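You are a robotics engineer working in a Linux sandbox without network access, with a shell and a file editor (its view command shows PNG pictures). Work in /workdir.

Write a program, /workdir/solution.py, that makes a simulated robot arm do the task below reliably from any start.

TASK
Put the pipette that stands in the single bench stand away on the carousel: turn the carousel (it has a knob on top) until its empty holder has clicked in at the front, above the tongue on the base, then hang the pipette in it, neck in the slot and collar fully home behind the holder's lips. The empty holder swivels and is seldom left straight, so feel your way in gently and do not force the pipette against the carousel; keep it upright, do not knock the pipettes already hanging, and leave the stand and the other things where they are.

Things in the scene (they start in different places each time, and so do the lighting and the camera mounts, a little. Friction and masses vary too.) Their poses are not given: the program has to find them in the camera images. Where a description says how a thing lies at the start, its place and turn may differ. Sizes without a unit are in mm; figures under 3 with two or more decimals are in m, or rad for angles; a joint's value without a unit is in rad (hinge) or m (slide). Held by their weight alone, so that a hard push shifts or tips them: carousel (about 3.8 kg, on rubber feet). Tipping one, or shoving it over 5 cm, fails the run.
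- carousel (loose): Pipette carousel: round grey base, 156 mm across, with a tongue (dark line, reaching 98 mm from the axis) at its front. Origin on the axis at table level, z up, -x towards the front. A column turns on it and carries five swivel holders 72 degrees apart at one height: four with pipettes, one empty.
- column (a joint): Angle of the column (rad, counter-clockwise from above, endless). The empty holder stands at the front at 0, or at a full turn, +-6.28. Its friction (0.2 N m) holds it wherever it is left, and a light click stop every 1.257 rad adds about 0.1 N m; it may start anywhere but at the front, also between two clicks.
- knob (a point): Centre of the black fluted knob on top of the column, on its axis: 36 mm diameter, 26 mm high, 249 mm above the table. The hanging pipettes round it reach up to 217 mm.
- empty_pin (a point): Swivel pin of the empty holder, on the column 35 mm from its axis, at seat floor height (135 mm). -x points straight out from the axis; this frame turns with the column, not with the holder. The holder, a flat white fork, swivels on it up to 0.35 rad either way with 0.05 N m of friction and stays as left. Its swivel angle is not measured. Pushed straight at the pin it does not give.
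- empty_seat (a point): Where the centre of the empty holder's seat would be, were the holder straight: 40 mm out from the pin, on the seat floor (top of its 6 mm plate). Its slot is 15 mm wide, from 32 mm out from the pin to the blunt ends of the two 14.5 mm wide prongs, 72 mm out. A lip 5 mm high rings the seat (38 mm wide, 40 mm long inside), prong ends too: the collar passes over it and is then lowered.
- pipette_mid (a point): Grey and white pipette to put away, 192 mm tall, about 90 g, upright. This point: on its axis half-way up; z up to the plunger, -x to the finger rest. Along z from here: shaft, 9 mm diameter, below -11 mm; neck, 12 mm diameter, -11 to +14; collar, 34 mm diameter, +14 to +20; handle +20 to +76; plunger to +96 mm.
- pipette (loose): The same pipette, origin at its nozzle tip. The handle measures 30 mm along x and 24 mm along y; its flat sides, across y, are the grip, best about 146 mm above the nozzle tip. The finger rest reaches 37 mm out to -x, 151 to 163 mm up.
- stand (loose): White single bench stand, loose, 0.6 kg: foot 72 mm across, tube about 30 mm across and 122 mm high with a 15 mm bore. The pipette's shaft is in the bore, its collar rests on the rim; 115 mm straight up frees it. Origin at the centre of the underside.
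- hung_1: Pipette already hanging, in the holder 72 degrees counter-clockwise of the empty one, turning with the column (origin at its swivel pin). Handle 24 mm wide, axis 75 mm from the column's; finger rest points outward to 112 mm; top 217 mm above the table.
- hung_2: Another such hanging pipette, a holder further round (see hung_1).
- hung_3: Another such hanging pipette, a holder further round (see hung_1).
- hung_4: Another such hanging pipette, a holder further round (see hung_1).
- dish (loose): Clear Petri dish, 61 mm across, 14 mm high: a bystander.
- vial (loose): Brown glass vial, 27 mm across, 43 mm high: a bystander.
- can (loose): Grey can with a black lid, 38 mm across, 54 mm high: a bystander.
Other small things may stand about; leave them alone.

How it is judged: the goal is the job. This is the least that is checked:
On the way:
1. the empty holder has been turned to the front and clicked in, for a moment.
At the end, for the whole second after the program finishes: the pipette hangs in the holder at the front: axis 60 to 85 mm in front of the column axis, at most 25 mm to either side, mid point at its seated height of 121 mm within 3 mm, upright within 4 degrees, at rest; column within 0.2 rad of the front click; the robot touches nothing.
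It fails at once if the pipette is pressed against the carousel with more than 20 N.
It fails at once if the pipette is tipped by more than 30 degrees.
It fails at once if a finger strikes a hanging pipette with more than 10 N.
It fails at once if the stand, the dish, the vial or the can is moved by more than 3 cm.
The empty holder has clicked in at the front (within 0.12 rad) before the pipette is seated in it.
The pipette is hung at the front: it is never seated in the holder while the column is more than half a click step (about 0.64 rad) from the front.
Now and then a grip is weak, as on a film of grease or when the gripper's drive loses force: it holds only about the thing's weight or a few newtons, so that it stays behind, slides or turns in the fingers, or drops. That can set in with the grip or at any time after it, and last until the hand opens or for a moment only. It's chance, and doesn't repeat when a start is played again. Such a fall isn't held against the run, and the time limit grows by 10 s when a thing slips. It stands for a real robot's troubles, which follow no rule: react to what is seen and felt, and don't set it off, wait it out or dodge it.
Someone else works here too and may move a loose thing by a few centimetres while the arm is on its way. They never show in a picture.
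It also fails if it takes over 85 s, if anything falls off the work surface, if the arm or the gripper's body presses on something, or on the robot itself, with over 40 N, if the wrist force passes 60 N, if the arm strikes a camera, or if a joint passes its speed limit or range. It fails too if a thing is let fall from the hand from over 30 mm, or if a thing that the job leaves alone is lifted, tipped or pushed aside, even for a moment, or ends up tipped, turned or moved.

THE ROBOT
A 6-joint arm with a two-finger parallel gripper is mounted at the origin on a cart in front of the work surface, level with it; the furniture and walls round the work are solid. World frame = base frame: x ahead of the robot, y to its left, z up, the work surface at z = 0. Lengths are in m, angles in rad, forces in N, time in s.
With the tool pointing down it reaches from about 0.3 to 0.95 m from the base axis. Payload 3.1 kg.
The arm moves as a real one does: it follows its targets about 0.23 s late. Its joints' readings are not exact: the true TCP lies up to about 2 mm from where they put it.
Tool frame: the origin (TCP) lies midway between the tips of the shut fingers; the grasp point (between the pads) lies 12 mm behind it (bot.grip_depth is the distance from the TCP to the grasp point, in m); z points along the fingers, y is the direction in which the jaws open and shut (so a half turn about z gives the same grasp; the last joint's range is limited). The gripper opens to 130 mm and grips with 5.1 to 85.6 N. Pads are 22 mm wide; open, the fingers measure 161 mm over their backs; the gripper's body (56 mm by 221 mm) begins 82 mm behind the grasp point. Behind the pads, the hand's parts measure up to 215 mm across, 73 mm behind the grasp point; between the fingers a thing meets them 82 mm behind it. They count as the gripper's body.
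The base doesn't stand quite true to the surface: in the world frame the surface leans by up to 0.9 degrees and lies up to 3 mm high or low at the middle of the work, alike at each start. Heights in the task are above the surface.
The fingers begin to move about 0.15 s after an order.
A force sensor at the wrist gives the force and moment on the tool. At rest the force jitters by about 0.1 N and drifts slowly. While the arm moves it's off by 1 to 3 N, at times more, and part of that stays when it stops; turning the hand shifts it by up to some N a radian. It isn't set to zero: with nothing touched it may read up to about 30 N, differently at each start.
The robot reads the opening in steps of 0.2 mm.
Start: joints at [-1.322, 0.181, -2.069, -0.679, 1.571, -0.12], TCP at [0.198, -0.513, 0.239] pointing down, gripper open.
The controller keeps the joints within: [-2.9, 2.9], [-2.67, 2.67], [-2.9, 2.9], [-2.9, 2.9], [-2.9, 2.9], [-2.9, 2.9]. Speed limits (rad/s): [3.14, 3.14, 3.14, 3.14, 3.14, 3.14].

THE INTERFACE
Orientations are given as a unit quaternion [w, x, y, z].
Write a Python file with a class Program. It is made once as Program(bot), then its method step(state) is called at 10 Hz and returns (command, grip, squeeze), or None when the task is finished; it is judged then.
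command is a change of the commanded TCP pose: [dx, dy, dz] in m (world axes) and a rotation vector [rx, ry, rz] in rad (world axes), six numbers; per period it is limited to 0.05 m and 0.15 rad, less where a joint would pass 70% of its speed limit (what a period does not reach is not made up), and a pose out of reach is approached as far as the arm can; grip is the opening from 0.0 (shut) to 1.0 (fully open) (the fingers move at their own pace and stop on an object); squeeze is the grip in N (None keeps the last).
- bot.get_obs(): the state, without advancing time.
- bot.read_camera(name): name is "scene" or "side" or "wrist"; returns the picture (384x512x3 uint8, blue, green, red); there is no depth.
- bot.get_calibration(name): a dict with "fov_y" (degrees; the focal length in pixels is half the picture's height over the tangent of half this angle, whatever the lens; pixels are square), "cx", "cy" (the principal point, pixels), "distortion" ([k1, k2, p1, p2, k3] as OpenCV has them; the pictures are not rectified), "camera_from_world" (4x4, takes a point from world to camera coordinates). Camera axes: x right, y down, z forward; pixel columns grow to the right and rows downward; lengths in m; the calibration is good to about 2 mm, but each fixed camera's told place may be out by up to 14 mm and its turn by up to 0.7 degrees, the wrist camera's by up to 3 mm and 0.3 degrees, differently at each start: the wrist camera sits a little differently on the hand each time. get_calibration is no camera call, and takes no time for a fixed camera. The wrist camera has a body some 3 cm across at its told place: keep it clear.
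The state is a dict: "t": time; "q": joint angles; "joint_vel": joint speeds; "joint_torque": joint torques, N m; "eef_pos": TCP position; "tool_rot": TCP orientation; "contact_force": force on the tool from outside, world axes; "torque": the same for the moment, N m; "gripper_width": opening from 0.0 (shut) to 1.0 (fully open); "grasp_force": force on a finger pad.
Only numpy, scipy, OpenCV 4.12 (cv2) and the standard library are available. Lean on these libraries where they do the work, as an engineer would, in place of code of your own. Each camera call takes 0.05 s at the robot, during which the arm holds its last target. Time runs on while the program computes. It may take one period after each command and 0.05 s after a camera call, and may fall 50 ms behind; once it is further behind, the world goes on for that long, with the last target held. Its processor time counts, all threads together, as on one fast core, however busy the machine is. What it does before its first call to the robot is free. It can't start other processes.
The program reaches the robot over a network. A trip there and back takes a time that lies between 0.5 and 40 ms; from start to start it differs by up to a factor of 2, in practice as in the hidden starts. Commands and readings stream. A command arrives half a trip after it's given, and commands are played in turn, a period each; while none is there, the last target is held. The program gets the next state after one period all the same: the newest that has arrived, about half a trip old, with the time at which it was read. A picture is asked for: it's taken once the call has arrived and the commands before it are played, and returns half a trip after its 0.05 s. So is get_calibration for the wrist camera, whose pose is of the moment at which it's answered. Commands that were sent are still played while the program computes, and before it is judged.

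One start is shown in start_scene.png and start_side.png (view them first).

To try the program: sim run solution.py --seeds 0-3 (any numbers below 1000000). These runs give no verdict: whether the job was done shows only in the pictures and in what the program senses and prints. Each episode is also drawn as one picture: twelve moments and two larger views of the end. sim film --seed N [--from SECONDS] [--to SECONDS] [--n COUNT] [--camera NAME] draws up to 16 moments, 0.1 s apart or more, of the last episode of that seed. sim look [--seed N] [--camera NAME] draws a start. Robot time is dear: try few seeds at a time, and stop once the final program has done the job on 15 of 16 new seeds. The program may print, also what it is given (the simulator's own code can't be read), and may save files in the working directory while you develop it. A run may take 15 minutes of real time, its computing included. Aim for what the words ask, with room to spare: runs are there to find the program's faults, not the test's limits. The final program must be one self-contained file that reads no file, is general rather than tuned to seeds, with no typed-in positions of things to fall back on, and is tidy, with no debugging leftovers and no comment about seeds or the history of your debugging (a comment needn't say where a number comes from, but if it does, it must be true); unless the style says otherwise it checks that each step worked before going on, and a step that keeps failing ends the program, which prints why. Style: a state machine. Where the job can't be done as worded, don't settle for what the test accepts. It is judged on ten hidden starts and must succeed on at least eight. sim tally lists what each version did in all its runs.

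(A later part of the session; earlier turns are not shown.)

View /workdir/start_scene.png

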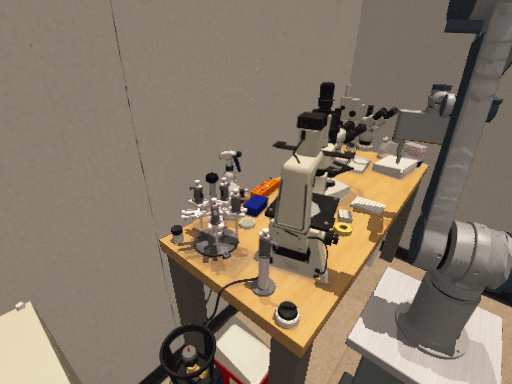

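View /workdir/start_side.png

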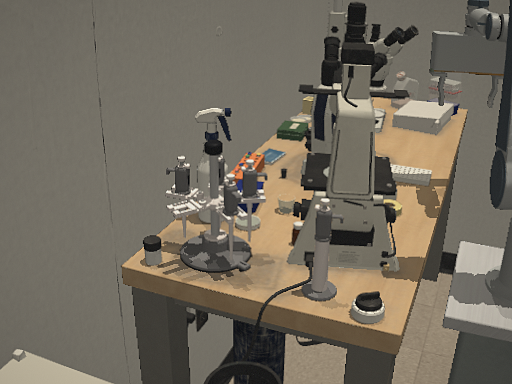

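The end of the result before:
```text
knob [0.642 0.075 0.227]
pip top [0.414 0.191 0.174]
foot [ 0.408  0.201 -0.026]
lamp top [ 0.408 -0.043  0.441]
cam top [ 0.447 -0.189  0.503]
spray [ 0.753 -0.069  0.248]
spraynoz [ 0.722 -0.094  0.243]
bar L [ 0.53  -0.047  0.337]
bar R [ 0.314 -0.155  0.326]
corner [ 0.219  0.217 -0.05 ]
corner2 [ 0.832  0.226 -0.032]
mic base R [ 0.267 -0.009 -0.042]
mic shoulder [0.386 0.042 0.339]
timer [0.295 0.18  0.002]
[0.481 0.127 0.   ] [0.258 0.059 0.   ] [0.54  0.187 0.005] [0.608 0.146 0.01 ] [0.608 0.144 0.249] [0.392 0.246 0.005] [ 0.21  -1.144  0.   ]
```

```bash
cd /workdir; mkdir -p data; cat > ex.py <<'E'
import numpy as np, cv2, pickle, time
from scipy.spatial.transform import Rotation as Rot
def down(yaw): return Rot.from_euler('z',yaw)*Rot.from_euler('x',np.pi)
class Base:
    def __init__(s,bot):
        s.bot=bot; s.g=None; s.grip=1.0; s.sq=20; s.log=[]; s.shots=[]
    def step(s,st):
        s.st=st
        if s.g is None:
            s.p=st['eef_pos'].copy(); s.R=Rot.from_quat(st['tool_rot'],scalar_first=True); s.g=s.run()
        s.log.append(dict(st,cp=s.p.copy(),cR=s.R.as_quat(),cg=s.grip))
        try: c=next(s.g)
        except StopIteration:
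            pickle.dump((s.log,s.shots),open('/workdir/data/%s_%d.pkl'%(s.name,int(time.time()*10)%10**7),'wb')); return None
        return c,s.grip,s.sq
    def to(s,p,R):
        c=np.r_[p-s.p,(R*s.R.inv()).as_rotvec()]; s.p=np.array(p,float); s.R=R; return c
    def wait(s,n):
        for i in range(n): yield np.zeros(6)
    def move(s,p,yaw,v=0.3,w=1.0):
        p=np.array(p,float);p0=s.p.copy();R0=s.R;r=(down(yaw)*R0.inv()).as_rotvec()
        n=max(3,int(np.ceil(15*max(np.linalg.norm(p-p0)/v,np.linalg.norm(r)/w))))
        for i in range(1,n+1):
            u=i/n;u=u*u*(3-2*u); yield s.to(p0+(p-p0)*u,Rot.from_rotvec(r*u)*R0)
    def shot(s,names=('wrist',)):
        yield from s.wait(6)
        for n in names:
            s.shots.append(dict(n=n,im=s.bot.read_camera(n),cal=s.bot.get_calibration(n),st=s.bot.get_obs()))
class Program(Base):
    name='ex'
    def run(s):
        yield from s.shot(('scene','side','wrist'))
        yield from s.move([.2,-.51,.62],-1.2)
        yield from s.shot()
        yield from s.move([.45,-.25,.64],-.5)
        yield from s.shot()
        yield from s.move([.5,.0,.64],0)
        yield from s.shot(('scene','side','wrist'))
        yield from s.move([.48,.22,.6],0)
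        yield from s.shot()
        yield from s.move([.48,.25,.40],0)
        yield from s.shot(('scene','side','wrist'))
        yield from s.move([.56,.18,.34],-.5)
        yield from s.shot(('scene','side','wrist'))
        s.grip=0.4
        yield from s.move([.6,.15,.32],.7)
        yield from s.shot()
        yield from s.move([.6,.15,.32],2.2)
        yield from s.shot()
        s.grip=0
        yield from s.move([.40,.26,.32],0)
        yield from s.shot(('scene','side','wrist'))
E
sim run ex.py --seeds 0; ls data pics | tail -30
```

```text
seed 0: ran (25.02 s)
  peaks (forces smoothed over 0.04 s; joint_speed as a share of its limit): {'wrist_N': 2.09, 'joint_speed': 0.36}
seed 0 drawn, picture: /workdir/pics/film_2_0.png
1 run
data:
ex_2241546.pkl

pics:
film_2_0.png
look_1.png
look_10.png
look_11.png
look_12.png
look_13.png
look_14.png
look_15.png
look_16.png
look_17.png
look_2.png
look_3.png
look_4.png
look_5.png
look_6.png
look_7.png
look_8.png
look_9.png
```

```bash
cd /workdir; cat > show.py <<'E'
import pickle,sys,cv2,numpy as np
def mont(ims,nc,sc=1,out='m.png'):
    ims=[cv2.resize(i,None,fx=sc,fy=sc,interpolation=cv2.INTER_CUBIC) for i in ims]
    while len(ims)%nc: ims.append(ims[0]*0)
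    cv2.imwrite(out,np.vstack([np.hstack(ims[i:i+nc]) for i in range(0,len(ims),nc)]))
E
python3 -c "
from show import *
import glob
log,sh=pickle.load(open(glob.glob('data/ex_*')[0],'rb'))
w=[s['im'] for s in sh if s['n']=='wrist']
mont(w[1:],3,1.3)
mont([s['im'] for s in sh if s['n']!='wrist'][2:],2,1,'m2.png')
"
```

View /workdir/m.png

View /workdir/m2.png

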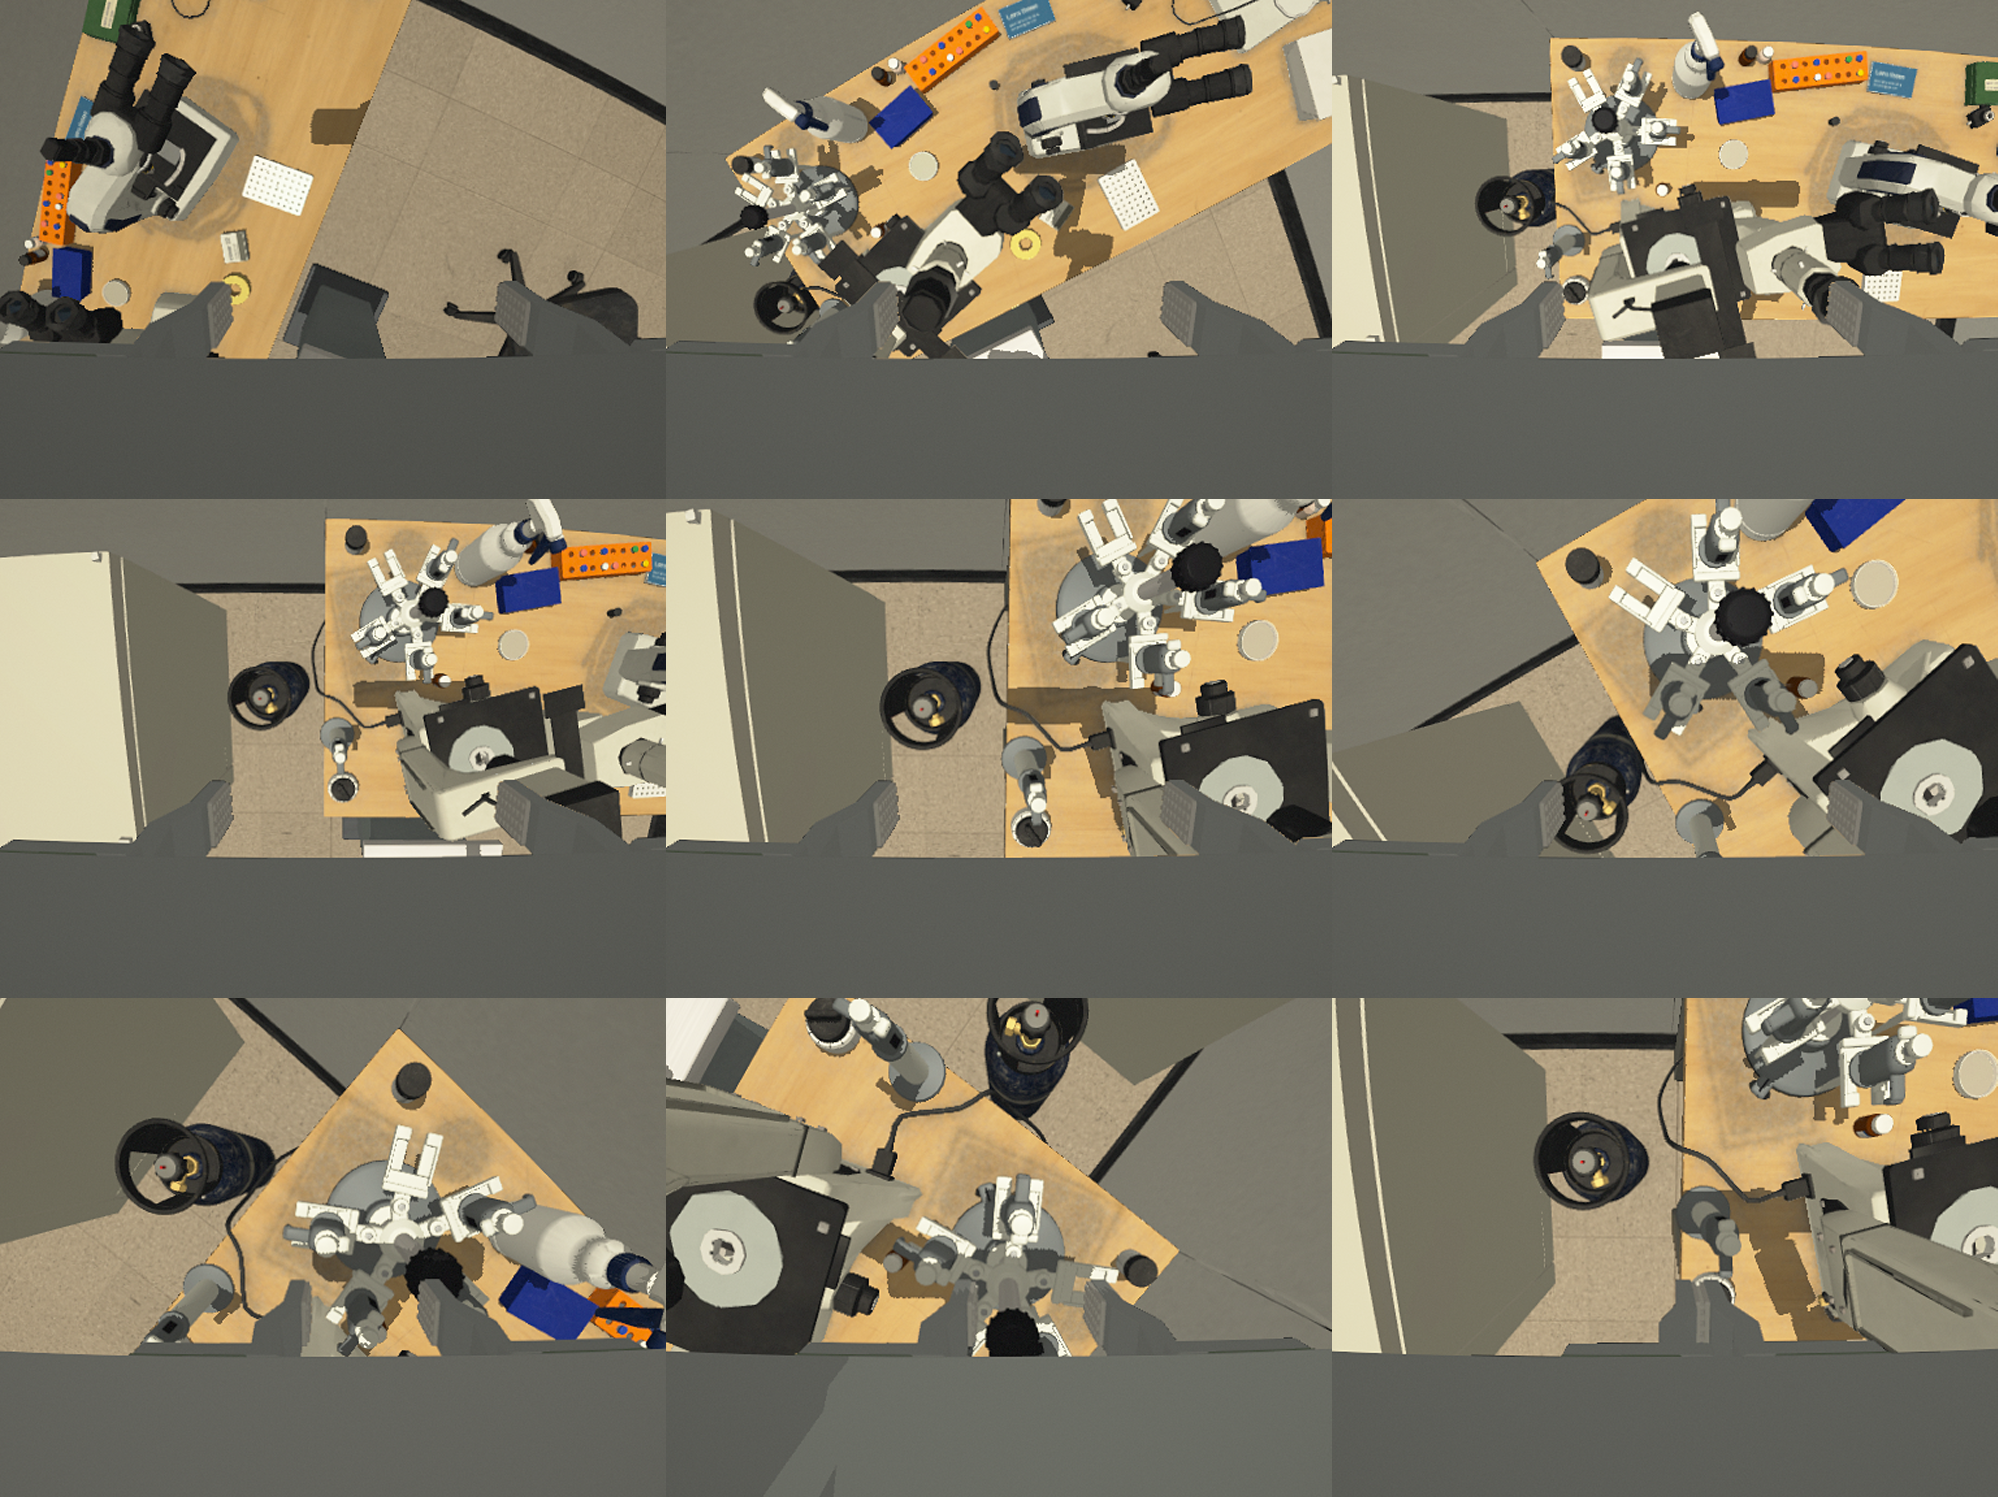

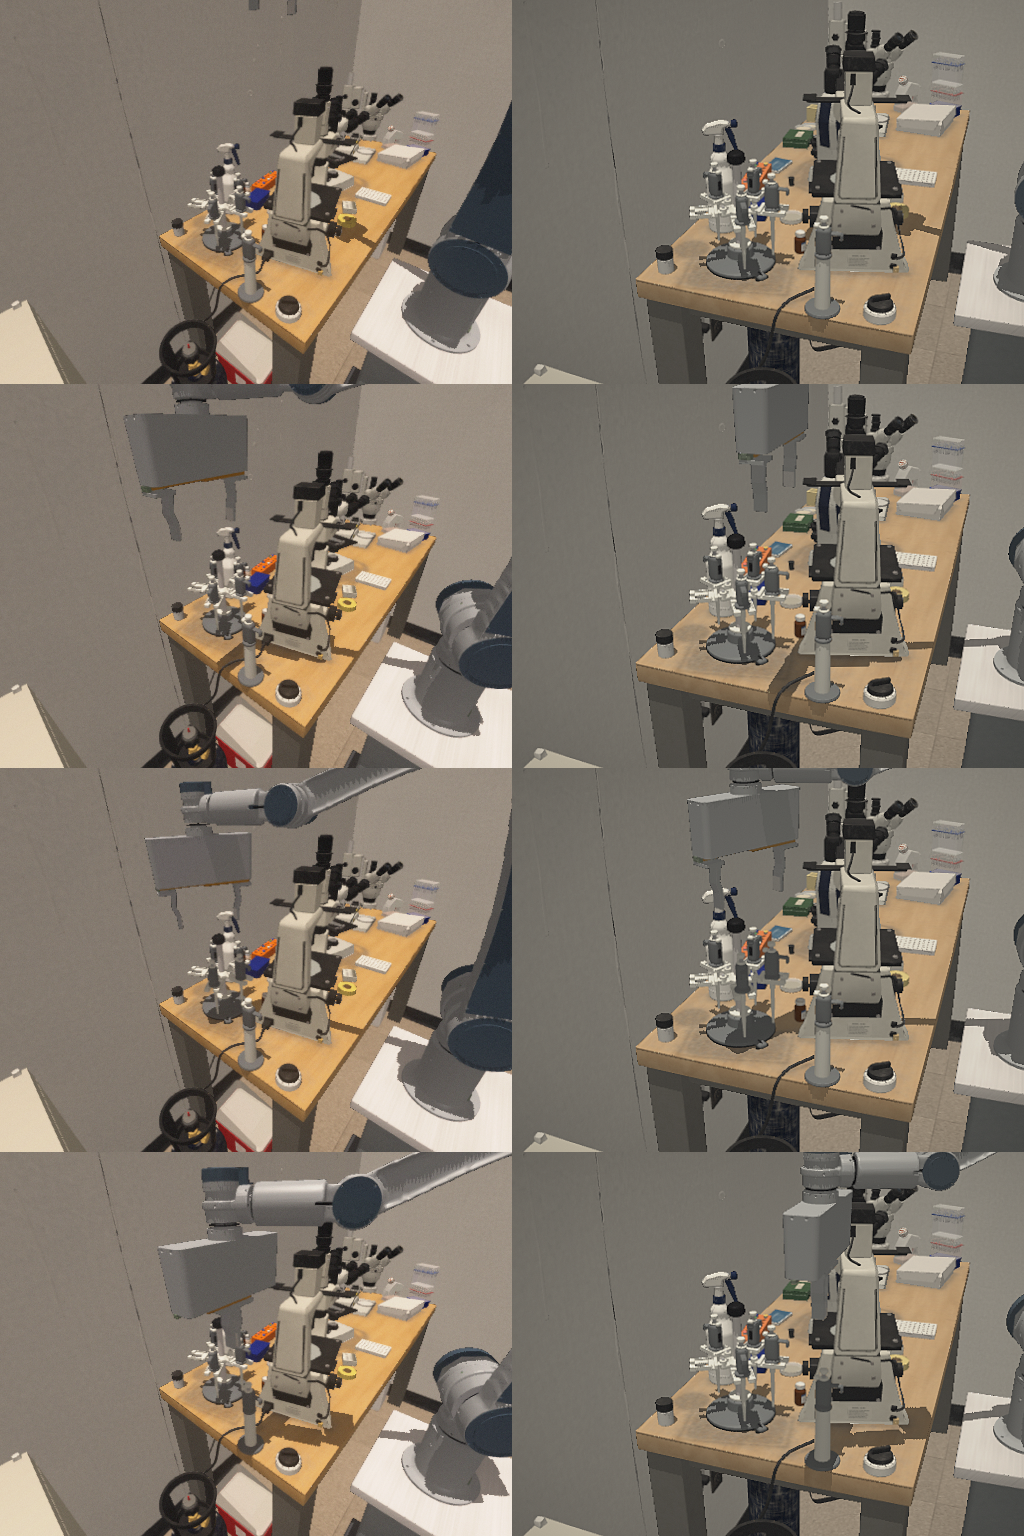

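```bash
cd /workdir; cat > an.py <<'E'
from show import *
import glob
from scipy.spatial.transform import Rotation as Rot
from scipy.optimize import least_squares
np.set_printoptions(precision=4,suppress=True,linewidth=160)
log,sh=pickle.load(open(glob.glob('data/ex_*')[0],'rb'))
q=np.array([l['q'] for l in log]);P=np.array([l['eef_pos'] for l in log])
def fk(x,q):
    h,a2,a3,a4,d,t,a1=x
    t2=q[:,1];t3=t2-q[:,2];t4=t3+q[:,3]
    r=a1+a2*np.sin(t2)+a3*np.sin(t3)+a4*np.sin(t4)+t*np.cos(t4)
    z=h+a2*np.cos(t2)+a3*np.cos(t3)+a4*np.cos(t4)-t*np.sin(t4)
    return np.c_[r*np.cos(q[:,0])-d*np.sin(q[:,0]),r*np.sin(q[:,0])+d*np.cos(q[:,0]),z]
r=least_squares(lambda x:np.r_[(fk(x,q)-P).ravel(),1e-4*(x[0]-.25)],[.25,.6,.5,.15,.06,.27,0]);print(r.x,np.abs(r.fun).max())
for s in sh:
    if s['n']=='wrist':
        st=s['st'];T=np.eye(4);T[:3,:3]=Rot.from_quat(st['tool_rot'],scalar_first=True).as_matrix();T[:3,3]=st['eef_pos']
        X=np.linalg.inv(s['cal']['camera_from_world']@T)
        print(round(st['t'],2),st['eef_pos'],X[:3,3],Rot.from_matrix(X[:3,:3]).as_rotvec(),st['contact_force'],st['torque'],st['q'].round(2))
for l in log[::2]: print(round(l['t'],2),l['cp'],(l['eef_pos']-l['cp'])*1000,(Rot.from_quat(l['tool_rot'],scalar_first=True)*Rot.from_quat(l['cR']).inv()).as_rotvec(),l['contact_force'].round(2),round(l['gripper_width'],3))
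w=[s['im'] for s in sh if s['n']=='wrist']
mont([w[6][0:200,190:420],w[7][70:270,210:440],w[5][0:200,260:490],w[5][100:300,180:410]],2,4)
E
python3 an.py
```

View /workdir/m.png

```text
[0.2408 0.4694 0.3491 0.19   0.0661 0.2446 0.    ] 0.0032541773551755804
0.87 [ 0.1976 -0.5106  0.234 ] [ 0.0654 -0.0148 -0.177 ] [-0.1795 -0.1798  1.5634] [ 2.5432  4.5442 -7.9169] [ 0.1353 -0.0144  0.0434] [-1.32  0.18 -2.07 -0.68  1.57 -0.12]
3.58 [ 0.2007 -0.5124  0.6245] [ 0.0654 -0.0147 -0.177 ] [-0.1795 -0.1798  1.5633] [ 2.2078  4.7957 -7.9115] [0.178  0.0182 0.0484] [-1.32  0.09 -1.01  0.46  1.57 -0.12]
6.21 [ 0.4506 -0.2526  0.6445] [ 0.0654 -0.0148 -0.177 ] [-0.1795 -0.1798  1.5633] [ 1.6825  4.6577 -8.0515] [0.1155 0.0092 0.0178] [-0.64  0.04 -1.    0.52  1.57 -0.14]
8.39 [ 0.5006 -0.0025  0.6445] [ 0.0654 -0.0148 -0.177 ] [-0.1795 -0.1798  1.5633] [ 1.1983  4.0346 -7.6594] [ 0.076  -0.0143  0.0008] [-0.14  0.01 -1.03  0.52  1.57 -0.14]
10.31 [0.4807 0.2173 0.6047] [ 0.0654 -0.0148 -0.177 ] [-0.1795 -0.1798  1.5634] [ 1.3666  4.0144 -7.8201] [ 0.0816 -0.021  -0.0018] [ 0.3   0.02 -1.14  0.39  1.57  0.3 ]
12.29 [0.4807 0.2475 0.4047] [ 0.0654 -0.0148 -0.177 ] [-0.1795 -0.1798  1.5634] [ 1.3895  4.3064 -7.8768] [ 0.0875 -0.021  -0.0011] [ 0.36  0.   -1.75 -0.19  1.57  0.36]
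13.98 [0.5603 0.1785 0.3446] [ 0.0654 -0.0147 -0.177 ] [-0.1795 -0.1798  1.5634] [ 1.3824  4.7977 -7.4453] [0.1244 0.0071 0.0225] [ 0.2   0.14 -1.78 -0.35  1.56  0.7 ]
16.5 [0.6006 0.1475 0.3245] [ 0.0654 -0.0148 -0.177 ] [-0.1795 -0.1798  1.5634] [ 1.0373  3.6295 -7.8912] [ 0.0575 -0.0616 -0.0266] [ 0.13  0.21 -1.75 -0.4   1.58 -0.57]
19.52 [0.6008 0.1474 0.3246] [ 0.0654 -0.0148 -0.177 ] [-0.1795 -0.1798  1.5634] [ 2.3306  2.7363 -7.8676] [ 0.113  -0.1655 -0.0139] [ 0.13  0.22 -1.73 -0.38  1.58 -2.07]
23.7 [0.4007 0.2575 0.3246] [ 0.0654 -0.0148 -0.177 ] [-0.1795 -0.1798  1.5633] [ 1.3569  4.2857 -7.6984] [ 0.0887 -0.0078  0.003 ] [ 0.44 -0.08 -2.07 -0.42  1.57  0.44]
0.0 [ 0.1976 -0.5105  0.2339] [0. 0. 0.] [0. 0. 0.] [ 2.56  4.75 -7.95] 1.0
0.18 [ 0.1976 -0.5105  0.2339] [-0.0094  0.0119 -0.0243] [ 0.0001  0.     -0.    ] [ 2.51  4.81 -7.88] 1.0
0.38 [ 0.1976 -0.5105  0.2339] [ 0.0101 -0.0059  0.0153] [-0. -0. -0.] [ 2.43  4.47 -7.74] 1.0
0.58 [ 0.1976 -0.5105  0.2339] [-0.0012 -0.0101  0.016 ] [-0.  0. -0.] [ 2.45  4.56 -7.89] 1.0
1.07 [ 0.1977 -0.5105  0.2447] [ -0.0872   0.0418 -10.6899] [ 0.0002  0.0001 -0.0001] [ 2.53  4.72 -8.3 ] 1.0
1.27 [ 0.1979 -0.5105  0.2741] [  0.0573  -1.3514 -28.6456] [-0.004  -0.001  -0.0003] [ 2.28  4.85 -8.45] 1.0
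1.47 [ 0.1981 -0.5104  0.3173] [  0.0335  -2.304  -46.0825] [-0.0058 -0.0014 -0.0005] [ 2.52  4.77 -8.69] 1.0
1.67 [ 0.1985 -0.5104  0.3698] [ -0.0933  -3.0761 -59.5517] [-0.0058 -0.0015 -0.0008] [ 2.75  4.48 -8.31] 1.0
1.87 [ 0.1988 -0.5103  0.427 ] [ -0.2516  -3.8871 -67.1554] [-0.0061 -0.0016 -0.001 ] [ 2.82  4.73 -8.32] 1.0
2.07 [ 0.1992 -0.5102  0.4841] [ -0.4682  -4.4862 -68.7617] [-0.0064 -0.0016 -0.0017] [ 2.57  4.27 -8.48] 1.0
2.27 [ 0.1995 -0.5101  0.5366] [ -0.594   -4.7362 -64.3301] [-0.0069 -0.0016 -0.002 ] [ 2.33  5.08 -7.4 ] 1.0
2.47 [ 0.1998 -0.5101  0.5798] [ -0.7709  -3.7966 -52.1802] [-0.0108 -0.0025 -0.0019] [ 2.46  5.08 -7.61] 1.0
2.67 [ 0.1999 -0.51    0.6092] [ -0.8412  -3.2032 -36.0659] [-0.0116 -0.0027 -0.0019] [ 2.46  4.94 -7.78] 1.0
2.87 [ 0.2  -0.51  0.62] [ -0.8689  -2.5961 -14.4197] [-0.0125 -0.003  -0.0018] [ 2.49  4.36 -7.25] 1.0
3.07 [ 0.2  -0.51  0.62] [-0.7855 -2.1455  1.0656] [-0.0127 -0.0029 -0.0017] [ 2.73  5.01 -7.5 ] 1.0
3.27 [ 0.2  -0.51  0.62] [ 0.0384 -2.2784  3.918 ] [-0.0106 -0.0026 -0.0007] [ 2.57  4.72 -7.73] 1.0
3.47 [ 0.2  -0.51  0.62] [ 0.533  -2.3838  4.3967] [-0.0102 -0.0026 -0.    ] [ 2.15  4.87 -7.97] 1.0
3.78 [ 0.2077 -0.502   0.6206] [ -6.7865 -10.3365   3.8806] [-0.0103 -0.002  -0.0207] [ 2.12  4.52 -7.89] 1.0
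3.98 [ 0.2286 -0.4803  0.6223] [-21.9891 -26.8036   3.1977] [-0.0112 -0.0032 -0.064 ] [ 1.43  4.47 -7.39] 1.0
4.18 [ 0.259  -0.4486  0.6247] [-33.823  -39.1234   2.0754] [-0.0104 -0.0039 -0.0977] [ 2.18  3.42 -7.94] 1.0
4.38 [ 0.2956 -0.4105  0.6277] [-42.0783 -48.1334   1.5687] [-0.0103 -0.005  -0.1219] [ 0.78  5.09 -8.17] 1.0
4.58 [ 0.3349 -0.3697  0.6308] [-46.387  -53.0533   1.3272] [-0.0099 -0.0063 -0.1347] [ 2.26  4.34 -8.06] 1.0
4.78 [ 0.3732 -0.3299  0.6339] [-46.3861 -53.283    1.3388] [-0.0093 -0.0075 -0.135 ] [ 1.5   4.1  -7.89] 1.0
4.98 [ 0.4072 -0.2945  0.6366] [-40.9876 -46.6027  -0.5324] [-0.0017 -0.009  -0.1191] [ 3.08  4.45 -7.88] 1.0
5.18 [ 0.4333 -0.2674  0.6387] [-33.4673 -36.7291   1.5637] [-0.0026 -0.0115 -0.095 ] [ 1.83  3.47 -8.43] 1.0
5.38 [ 0.448  -0.2521  0.6398] [-21.0312 -22.8117   2.603 ] [-0.0019 -0.0116 -0.0584] [ 1.96  5.34 -7.89] 1.0
5.58 [ 0.45 -0.25  0.64] [-6.2105 -7.8009  3.9773] [-0.0032 -0.0108 -0.0173] [ 1.74  5.02 -7.56] 1.0
5.78 [ 0.45 -0.25  0.64] [-0.5968 -3.1601  4.3786] [-0.0049 -0.0094 -0.0029] [ 1.85  4.56 -7.75] 1.0
5.98 [ 0.45 -0.25  0.64] [ 0.3862 -2.6558  4.5066] [-0.0056 -0.009  -0.0007] [ 1.69  4.64 -7.84] 1.0
6.31 [ 0.4508 -0.2458  0.64  ] [-0.2226 -6.7437  4.5618] [-0.006  -0.0088 -0.0086] [ 1.61  4.61 -8.09] 1.0
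6.51 [ 0.4568 -0.2162  0.64  ] [ -5.4209 -34.1421   4.7735] [-0.0091 -0.0072 -0.0617] [ 1.19  3.4  -7.79] 1.0
6.71 [ 0.4665 -0.1675  0.64  ] [ -9.907  -57.7289   4.6762] [-0.0069 -0.008  -0.1102] [ 2.38  3.94 -7.31] 1.0
6.91 [ 0.4779 -0.1106  0.64  ] [-12.1728 -71.1797   4.8912] [-0.0061 -0.0088 -0.1374] [ 0.77  4.57 -7.32] 1.0
7.11 [ 0.4887 -0.0564  0.64  ] [-11.8277 -71.664    5.0081] [-0.005  -0.0097 -0.1375] [ 1.24  4.77 -7.33] 1.0
7.31 [ 0.4968 -0.0159  0.64  ] [ -9.0631 -55.9643   5.0115] [ 0.0013 -0.0114 -0.1078] [ 2.26  4.59 -7.28] 1.0
7.51 [0.5  0.   0.64] [ -5.5592 -28.7278   4.0852] [ 0.0025 -0.0094 -0.0539] [ 1.25  5.32 -8.13] 1.0
7.71 [0.5  0.   0.64] [-1.4617 -7.3188  4.2857] [ 0.0016 -0.0096 -0.0108] [ 1.31  5.22 -8.03] 1.0
7.91 [0.5  0.   0.64] [-0.0592 -3.1213  4.2705] [-0.0001 -0.0094 -0.0017] [ 1.45  4.49 -7.69] 1.0
8.11 [0.5  0.   0.64] [ 0.2836 -2.6491  4.2858] [-0.0006 -0.0093 -0.0006] [ 1.5   4.22 -7.83] 1.0
8.59 [0.4985 0.0163 0.637 ] [  2.207  -18.3401   7.6163] [-0.0029 -0.0108 -0.0003] [ 1.23  3.91 -8.05] 1.0
8.79 [0.4948 0.057  0.6296] [  5.8066 -47.3838  12.5218] [-0.0047 -0.0106 -0.0035] [ 2.01  3.19 -7.92] 1.0
8.99 [0.49 0.11 0.62] [  7.6367 -64.8373  15.9364] [-0.0032 -0.0109 -0.0026] [ 1.13  2.92 -6.86] 1.0
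9.19 [0.4852 0.163  0.6104] [  8.4852 -68.8672  16.8248] [-0.0021 -0.0111 -0.0028] [ 1.95  3.07 -8.09] 1.0
9.39 [0.4815 0.2037 0.603 ] [  5.7984 -55.6334  16.4627] [ 0.0031 -0.0134  0.0013] [ 0.07  3.94 -7.33] 1.0
9.59 [0.48 0.22 0.6 ] [  2.7462 -29.3729  11.6286] [ 0.0038 -0.0126  0.0012] [ 2.24  4.59 -7.44] 1.0
9.79 [0.48 0.22 0.6 ] [ 0.6399 -7.972   6.7724] [ 0.0014 -0.0116  0.0013] [ 1.03  4.99 -7.95] 1.0
9.99 [0.48 0.22 0.6 ] [ 0.584  -3.3626  5.1899] [-0.0002 -0.0111 -0.    ] [ 1.05  4.23 -7.85] 1.0
10.19 [0.48 0.22 0.6 ] [ 0.6995 -2.7517  4.7695] [-0.0008 -0.0108 -0.0005] [ 1.42  4.38 -7.64] 1.0
10.51 [0.48   0.2226 0.5826] [ 1.0666 -4.9055 20.8537] [-0.0011 -0.0106 -0.0003] [ 1.17  4.01 -7.03] 1.0
10.71 [0.48   0.229  0.5399] [ 1.8528 -8.8651 48.4289] [-0.0015 -0.0093 -0.0002] [ 1.38  3.6  -6.19] 1.0
10.91 [0.48   0.237  0.4864] [  2.351  -11.3172  66.3072] [-0.0016 -0.0091 -0.0001] [ 2.17  3.61 -7.36] 1.0
11.11 [0.48   0.2445 0.4365] [  2.6761 -11.285   66.8147] [-0.0019 -0.0082 -0.    ] [ 1.43  3.44 -8.16] 1.0
11.31 [0.48   0.2493 0.4047] [ 1.8002 -8.9425 50.4707] [-0.0014 -0.0097  0.0001] [ 1.25  3.64 -7.6 ] 1.0
11.51 [0.48 0.25 0.4 ] [ 0.7292 -4.773  20.0865] [-0.0016 -0.009   0.0001] [ 1.43  4.38 -9.4 ] 1.0
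11.71 [0.48 0.25 0.4 ] [ 0.6393 -2.946   7.822 ] [-0.0012 -0.0106  0.    ] [ 1.46  4.18 -7.91] 1.0
11.91 [0.48 0.25 0.4 ] [ 0.7176 -2.5427  5.3996] [-0.001  -0.0112  0.    ] [ 1.64  4.22 -7.75] 1.0
12.39 [0.4834 0.247  0.3974] [-2.7437  0.5368  7.1931] [-0.0013 -0.0107  0.0215] [ 1.41  4.34 -7.81] 1.0
12.59 [0.5053 0.2279 0.381 ] [-21.0476  17.3036  20.9217] [-0.0017 -0.0112  0.1352] [ 0.5   5.3  -7.37] 1.0
12.79 [0.5347 0.2021 0.359 ] [-32.897   27.9879  29.8819] [-0.0035 -0.0104  0.2137] [ 0.29  5.14 -7.76] 1.0
12.99 [0.5566 0.183  0.3426] [-28.5343  24.3213  26.4964] [-0.0053 -0.0088  0.1883] [ 1.41  3.69 -7.85] 1.0
13.19 [0.56 0.18 0.34] [-9.3066  5.1089 12.0082] [-0.0093 -0.0079  0.0652] [ 2.67  4.33 -7.86] 1.0
13.39 [0.56 0.18 0.34] [-0.9801 -2.2467  5.8398] [-0.0095 -0.0087  0.0119] [ 2.01  4.49 -7.92] 1.0
13.59 [0.56 0.18 0.34] [ 0.2412 -1.9459  4.9024] [-0.0053 -0.0087  0.0023] [ 1.79  4.54 -7.95] 1.0
14.08 [0.5604 0.1797 0.3398] [ 0.1011 -1.6432  4.7143] [-0.0052 -0.0085 -0.01  ] [ 1.52  4.87 -7.65] 1.0
14.28 [0.563  0.1778 0.3385] [-1.9659 -0.4436  5.7609] [-0.0053 -0.0089 -0.0763] [ 1.56  4.69 -7.79] 0.824
14.48 [0.5675 0.1743 0.3362] [-4.759   1.1638  6.4484] [-0.0052 -0.0085 -0.1503] [ 1.4   4.89 -7.46] 0.431
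14.68 [0.5734 0.1699 0.3333] [-7.3573  2.1806  6.2716] [-0.0053 -0.0072 -0.2068] [ 1.2   4.73 -7.72] 0.4
14.88 [0.58  0.165 0.33 ] [-8.8353  2.9243  6.233 ] [-0.0037 -0.0065 -0.2395] [ 1.1   3.88 -8.36] 0.4
15.08 [0.5866 0.1601 0.3267] [-9.1092  3.139   6.3387] [-0.0017 -0.0065 -0.246 ] [ 0.79  4.97 -7.74] 0.4
15.28 [0.5925 0.1557 0.3238] [-8.5446  2.7003  6.0678] [ 0.0003 -0.0062 -0.2257] [ 1.28  4.25 -7.92] 0.4
15.48 [0.597  0.1522 0.3215] [-7.142   1.6311  5.3141] [ 0.002  -0.0055 -0.1826] [ 0.77  3.84 -7.29] 0.4
15.68 [0.5996 0.1503 0.3202] [-4.9179 -0.0635  4.1642] [ 0.0032 -0.0049 -0.1156] [ 1.67  3.71 -8.  ] 0.4
15.88 [0.6  0.15 0.32] [-2.2335 -2.1177  2.7916] [ 0.0039 -0.0045 -0.0351] [ 1.43  3.8  -7.91] 0.4
16.08 [0.6  0.15 0.32] [-0.3635 -2.5725  3.5128] [ 0.005  -0.0068 -0.0054] [ 1.38  3.55 -7.85] 0.4
16.28 [0.6  0.15 0.32] [ 0.3443 -2.5281  4.2033] [ 0.0056 -0.0082 -0.0001] [ 0.95  3.59 -7.86] 0.4
16.6 [0.6  0.15 0.32] [ 0.603  -2.4798  4.5015] [ 0.0059 -0.0087 -0.0079] [ 1.05  3.56 -7.76] 0.4
16.8 [0.6  0.15 0.32] [ 0.6563 -2.4696  4.5571] [ 0.0062 -0.0086 -0.0594] [ 1.21  3.63 -8.01] 0.4
17.0 [0.6  0.15 0.32] [ 0.7869 -2.4643  4.6691] [ 0.007  -0.0086 -0.1216] [ 1.13  3.25 -7.81] 0.4
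17.2 [0.6  0.15 0.32] [ 1.0198 -2.4283  4.8431] [ 0.0082 -0.0086 -0.1746] [ 1.27  3.09 -8.12] 0.4
17.4 [0.6  0.15 0.32] [ 1.3993 -2.3746  5.1506] [ 0.0096 -0.0088 -0.2131] [ 0.79  3.2  -8.11] 0.4
17.6 [0.6  0.15 0.32] [ 1.6454 -2.3601  5.3506] [ 0.0108 -0.0081 -0.2361] [ 1.16  3.42 -8.7 ] 0.4
17.8 [0.6  0.15 0.32] [ 1.6451 -2.3449  5.3476] [ 0.0114 -0.0061 -0.2439] [ 1.58  2.83 -7.49] 0.4
18.0 [0.6  0.15 0.32] [ 1.65   -2.3469  5.3416] [ 0.0116 -0.0041 -0.2375] [ 1.14  3.29 -8.07] 0.4
18.2 [0.6  0.15 0.32] [ 1.6479 -2.3546  5.3279] [ 0.0114 -0.0023 -0.2161] [ 1.31  1.93 -8.42] 0.4
18.4 [0.6  0.15 0.32] [ 1.6566 -2.345   5.3276] [ 0.011  -0.0007 -0.1796] [ 2.05  2.78 -7.79] 0.4
18.6 [0.6  0.15 0.32] [ 1.6615 -2.3511  5.3283] [ 0.0107  0.0004 -0.1283] [ 1.59  2.89 -8.05] 0.4
18.8 [0.6  0.15 0.32] [ 1.6682 -2.3607  5.3294] [ 0.0105  0.0011 -0.062 ] [ 2.12  3.   -7.76] 0.4
19.0 [0.6  0.15 0.32] [ 1.2532 -2.4081  4.9925] [ 0.0102  0.003  -0.0147] [ 2.13  2.18 -8.01] 0.4
19.2 [0.6  0.15 0.32] [ 0.9226 -2.4949  4.7484] [ 0.0099  0.0044 -0.0028] [ 2.28  2.67 -7.81] 0.4
19.4 [0.6  0.15 0.32] [ 0.7986 -2.5869  4.6555] [ 0.0095  0.0049 -0.0006] [ 2.17  2.56 -8.05] 0.4
19.72 [0.5979 0.1512 0.32  ] [ 2.8534 -3.8039  4.5907] [0.0094 0.0051 0.0227] [ 2.27  2.77 -7.82] 0.391
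19.92 [0.5919 0.1545 0.32  ] [ 8.41   -7.3828  4.6404] [0.0053 0.0045 0.0672] [ 2.71  2.29 -7.49] 0.04
20.12 [0.5826 0.1596 0.32  ] [11.6247 -9.4508  4.0686] [0.006  0.0062 0.1143] [ 2.63  2.31 -7.88] 0.004
20.32 [0.5704 0.1663 0.32  ] [ 15.3411 -11.4123   4.1872] [0.0063 0.005  0.1554] [ 2.81  2.61 -7.87] 0.004
20.52 [0.556  0.1742 0.32  ] [ 18.4469 -13.049    4.2704] [0.0066 0.0034 0.189 ] [ 1.6   2.3  -7.61] 0.004
20.72 [0.5399 0.1831 0.32  ] [ 20.8752 -14.31     4.3458] [0.0068 0.0016 0.2146] [ 2.01  2.21 -8.53] 0.004
20.92 [0.5226 0.1926 0.32  ] [ 22.6131 -15.0906   4.4334] [ 0.0069 -0.0004  0.2323] [ 1.44  2.23 -8.62] 0.004
21.12 [0.5045 0.2025 0.32  ] [ 23.6307 -15.4204   4.5129] [ 0.0071 -0.0024  0.2418] [ 2.43  3.05 -7.91] 0.004
21.32 [0.4864 0.2125 0.32  ] [ 24.0277 -15.5863   4.5911] [ 0.0061 -0.0044  0.2452] [ 1.25  3.47 -7.92] 0.004
21.52 [0.4687 0.2222 0.32  ] [ 23.7384 -15.3921   4.6622] [ 0.0047 -0.0061  0.242 ] [ 0.89  3.02 -8.09] 0.004
21.72 [0.4519 0.2315 0.32  ] [ 22.7665 -14.8337   4.7125] [ 0.0031 -0.0076  0.2314] [ 1.19  3.31 -7.67] 0.004
21.92 [0.4365 0.2399 0.32  ] [ 21.0561 -13.7471   4.7481] [ 0.0022 -0.0084  0.2133] [ 1.23  4.04 -6.82] 0.004
22.12 [0.4232 0.2473 0.32  ] [ 18.4375 -11.4289   4.8696] [ 0.0049 -0.0084  0.1879] [ 1.57  3.72 -7.88] 0.004
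22.32 [0.4124 0.2532 0.32  ] [15.7233 -9.7156  5.1586] [ 0.0037 -0.01    0.1549] [ 1.54  4.67 -7.5 ] 0.004
22.52 [0.4047 0.2574 0.32  ] [12.4331 -7.5364  5.5287] [ 0.0032 -0.0117  0.1145] [ 1.25  4.92 -7.59] 0.004
22.72 [0.4005 0.2597 0.32  ] [ 8.1764 -5.1048  5.6377] [ 0.0028 -0.0121  0.0666] [ 1.36  4.14 -7.88] 0.004
22.92 [0.4  0.26 0.32] [ 3.5963 -2.8511  5.5081] [ 0.0018 -0.0119  0.0189] [ 1.2   4.35 -7.41] 0.004
23.12 [0.4  0.26 0.32] [ 1.3909 -2.4001  4.9061] [-0.     -0.011   0.0025] [ 1.33  4.18 -7.75] 0.004
23.32 [0.4  0.26 0.32] [ 0.8653 -2.4062  4.6945] [-0.0007 -0.0107 -0.0002] [ 1.34  4.43 -7.83] 0.004
```

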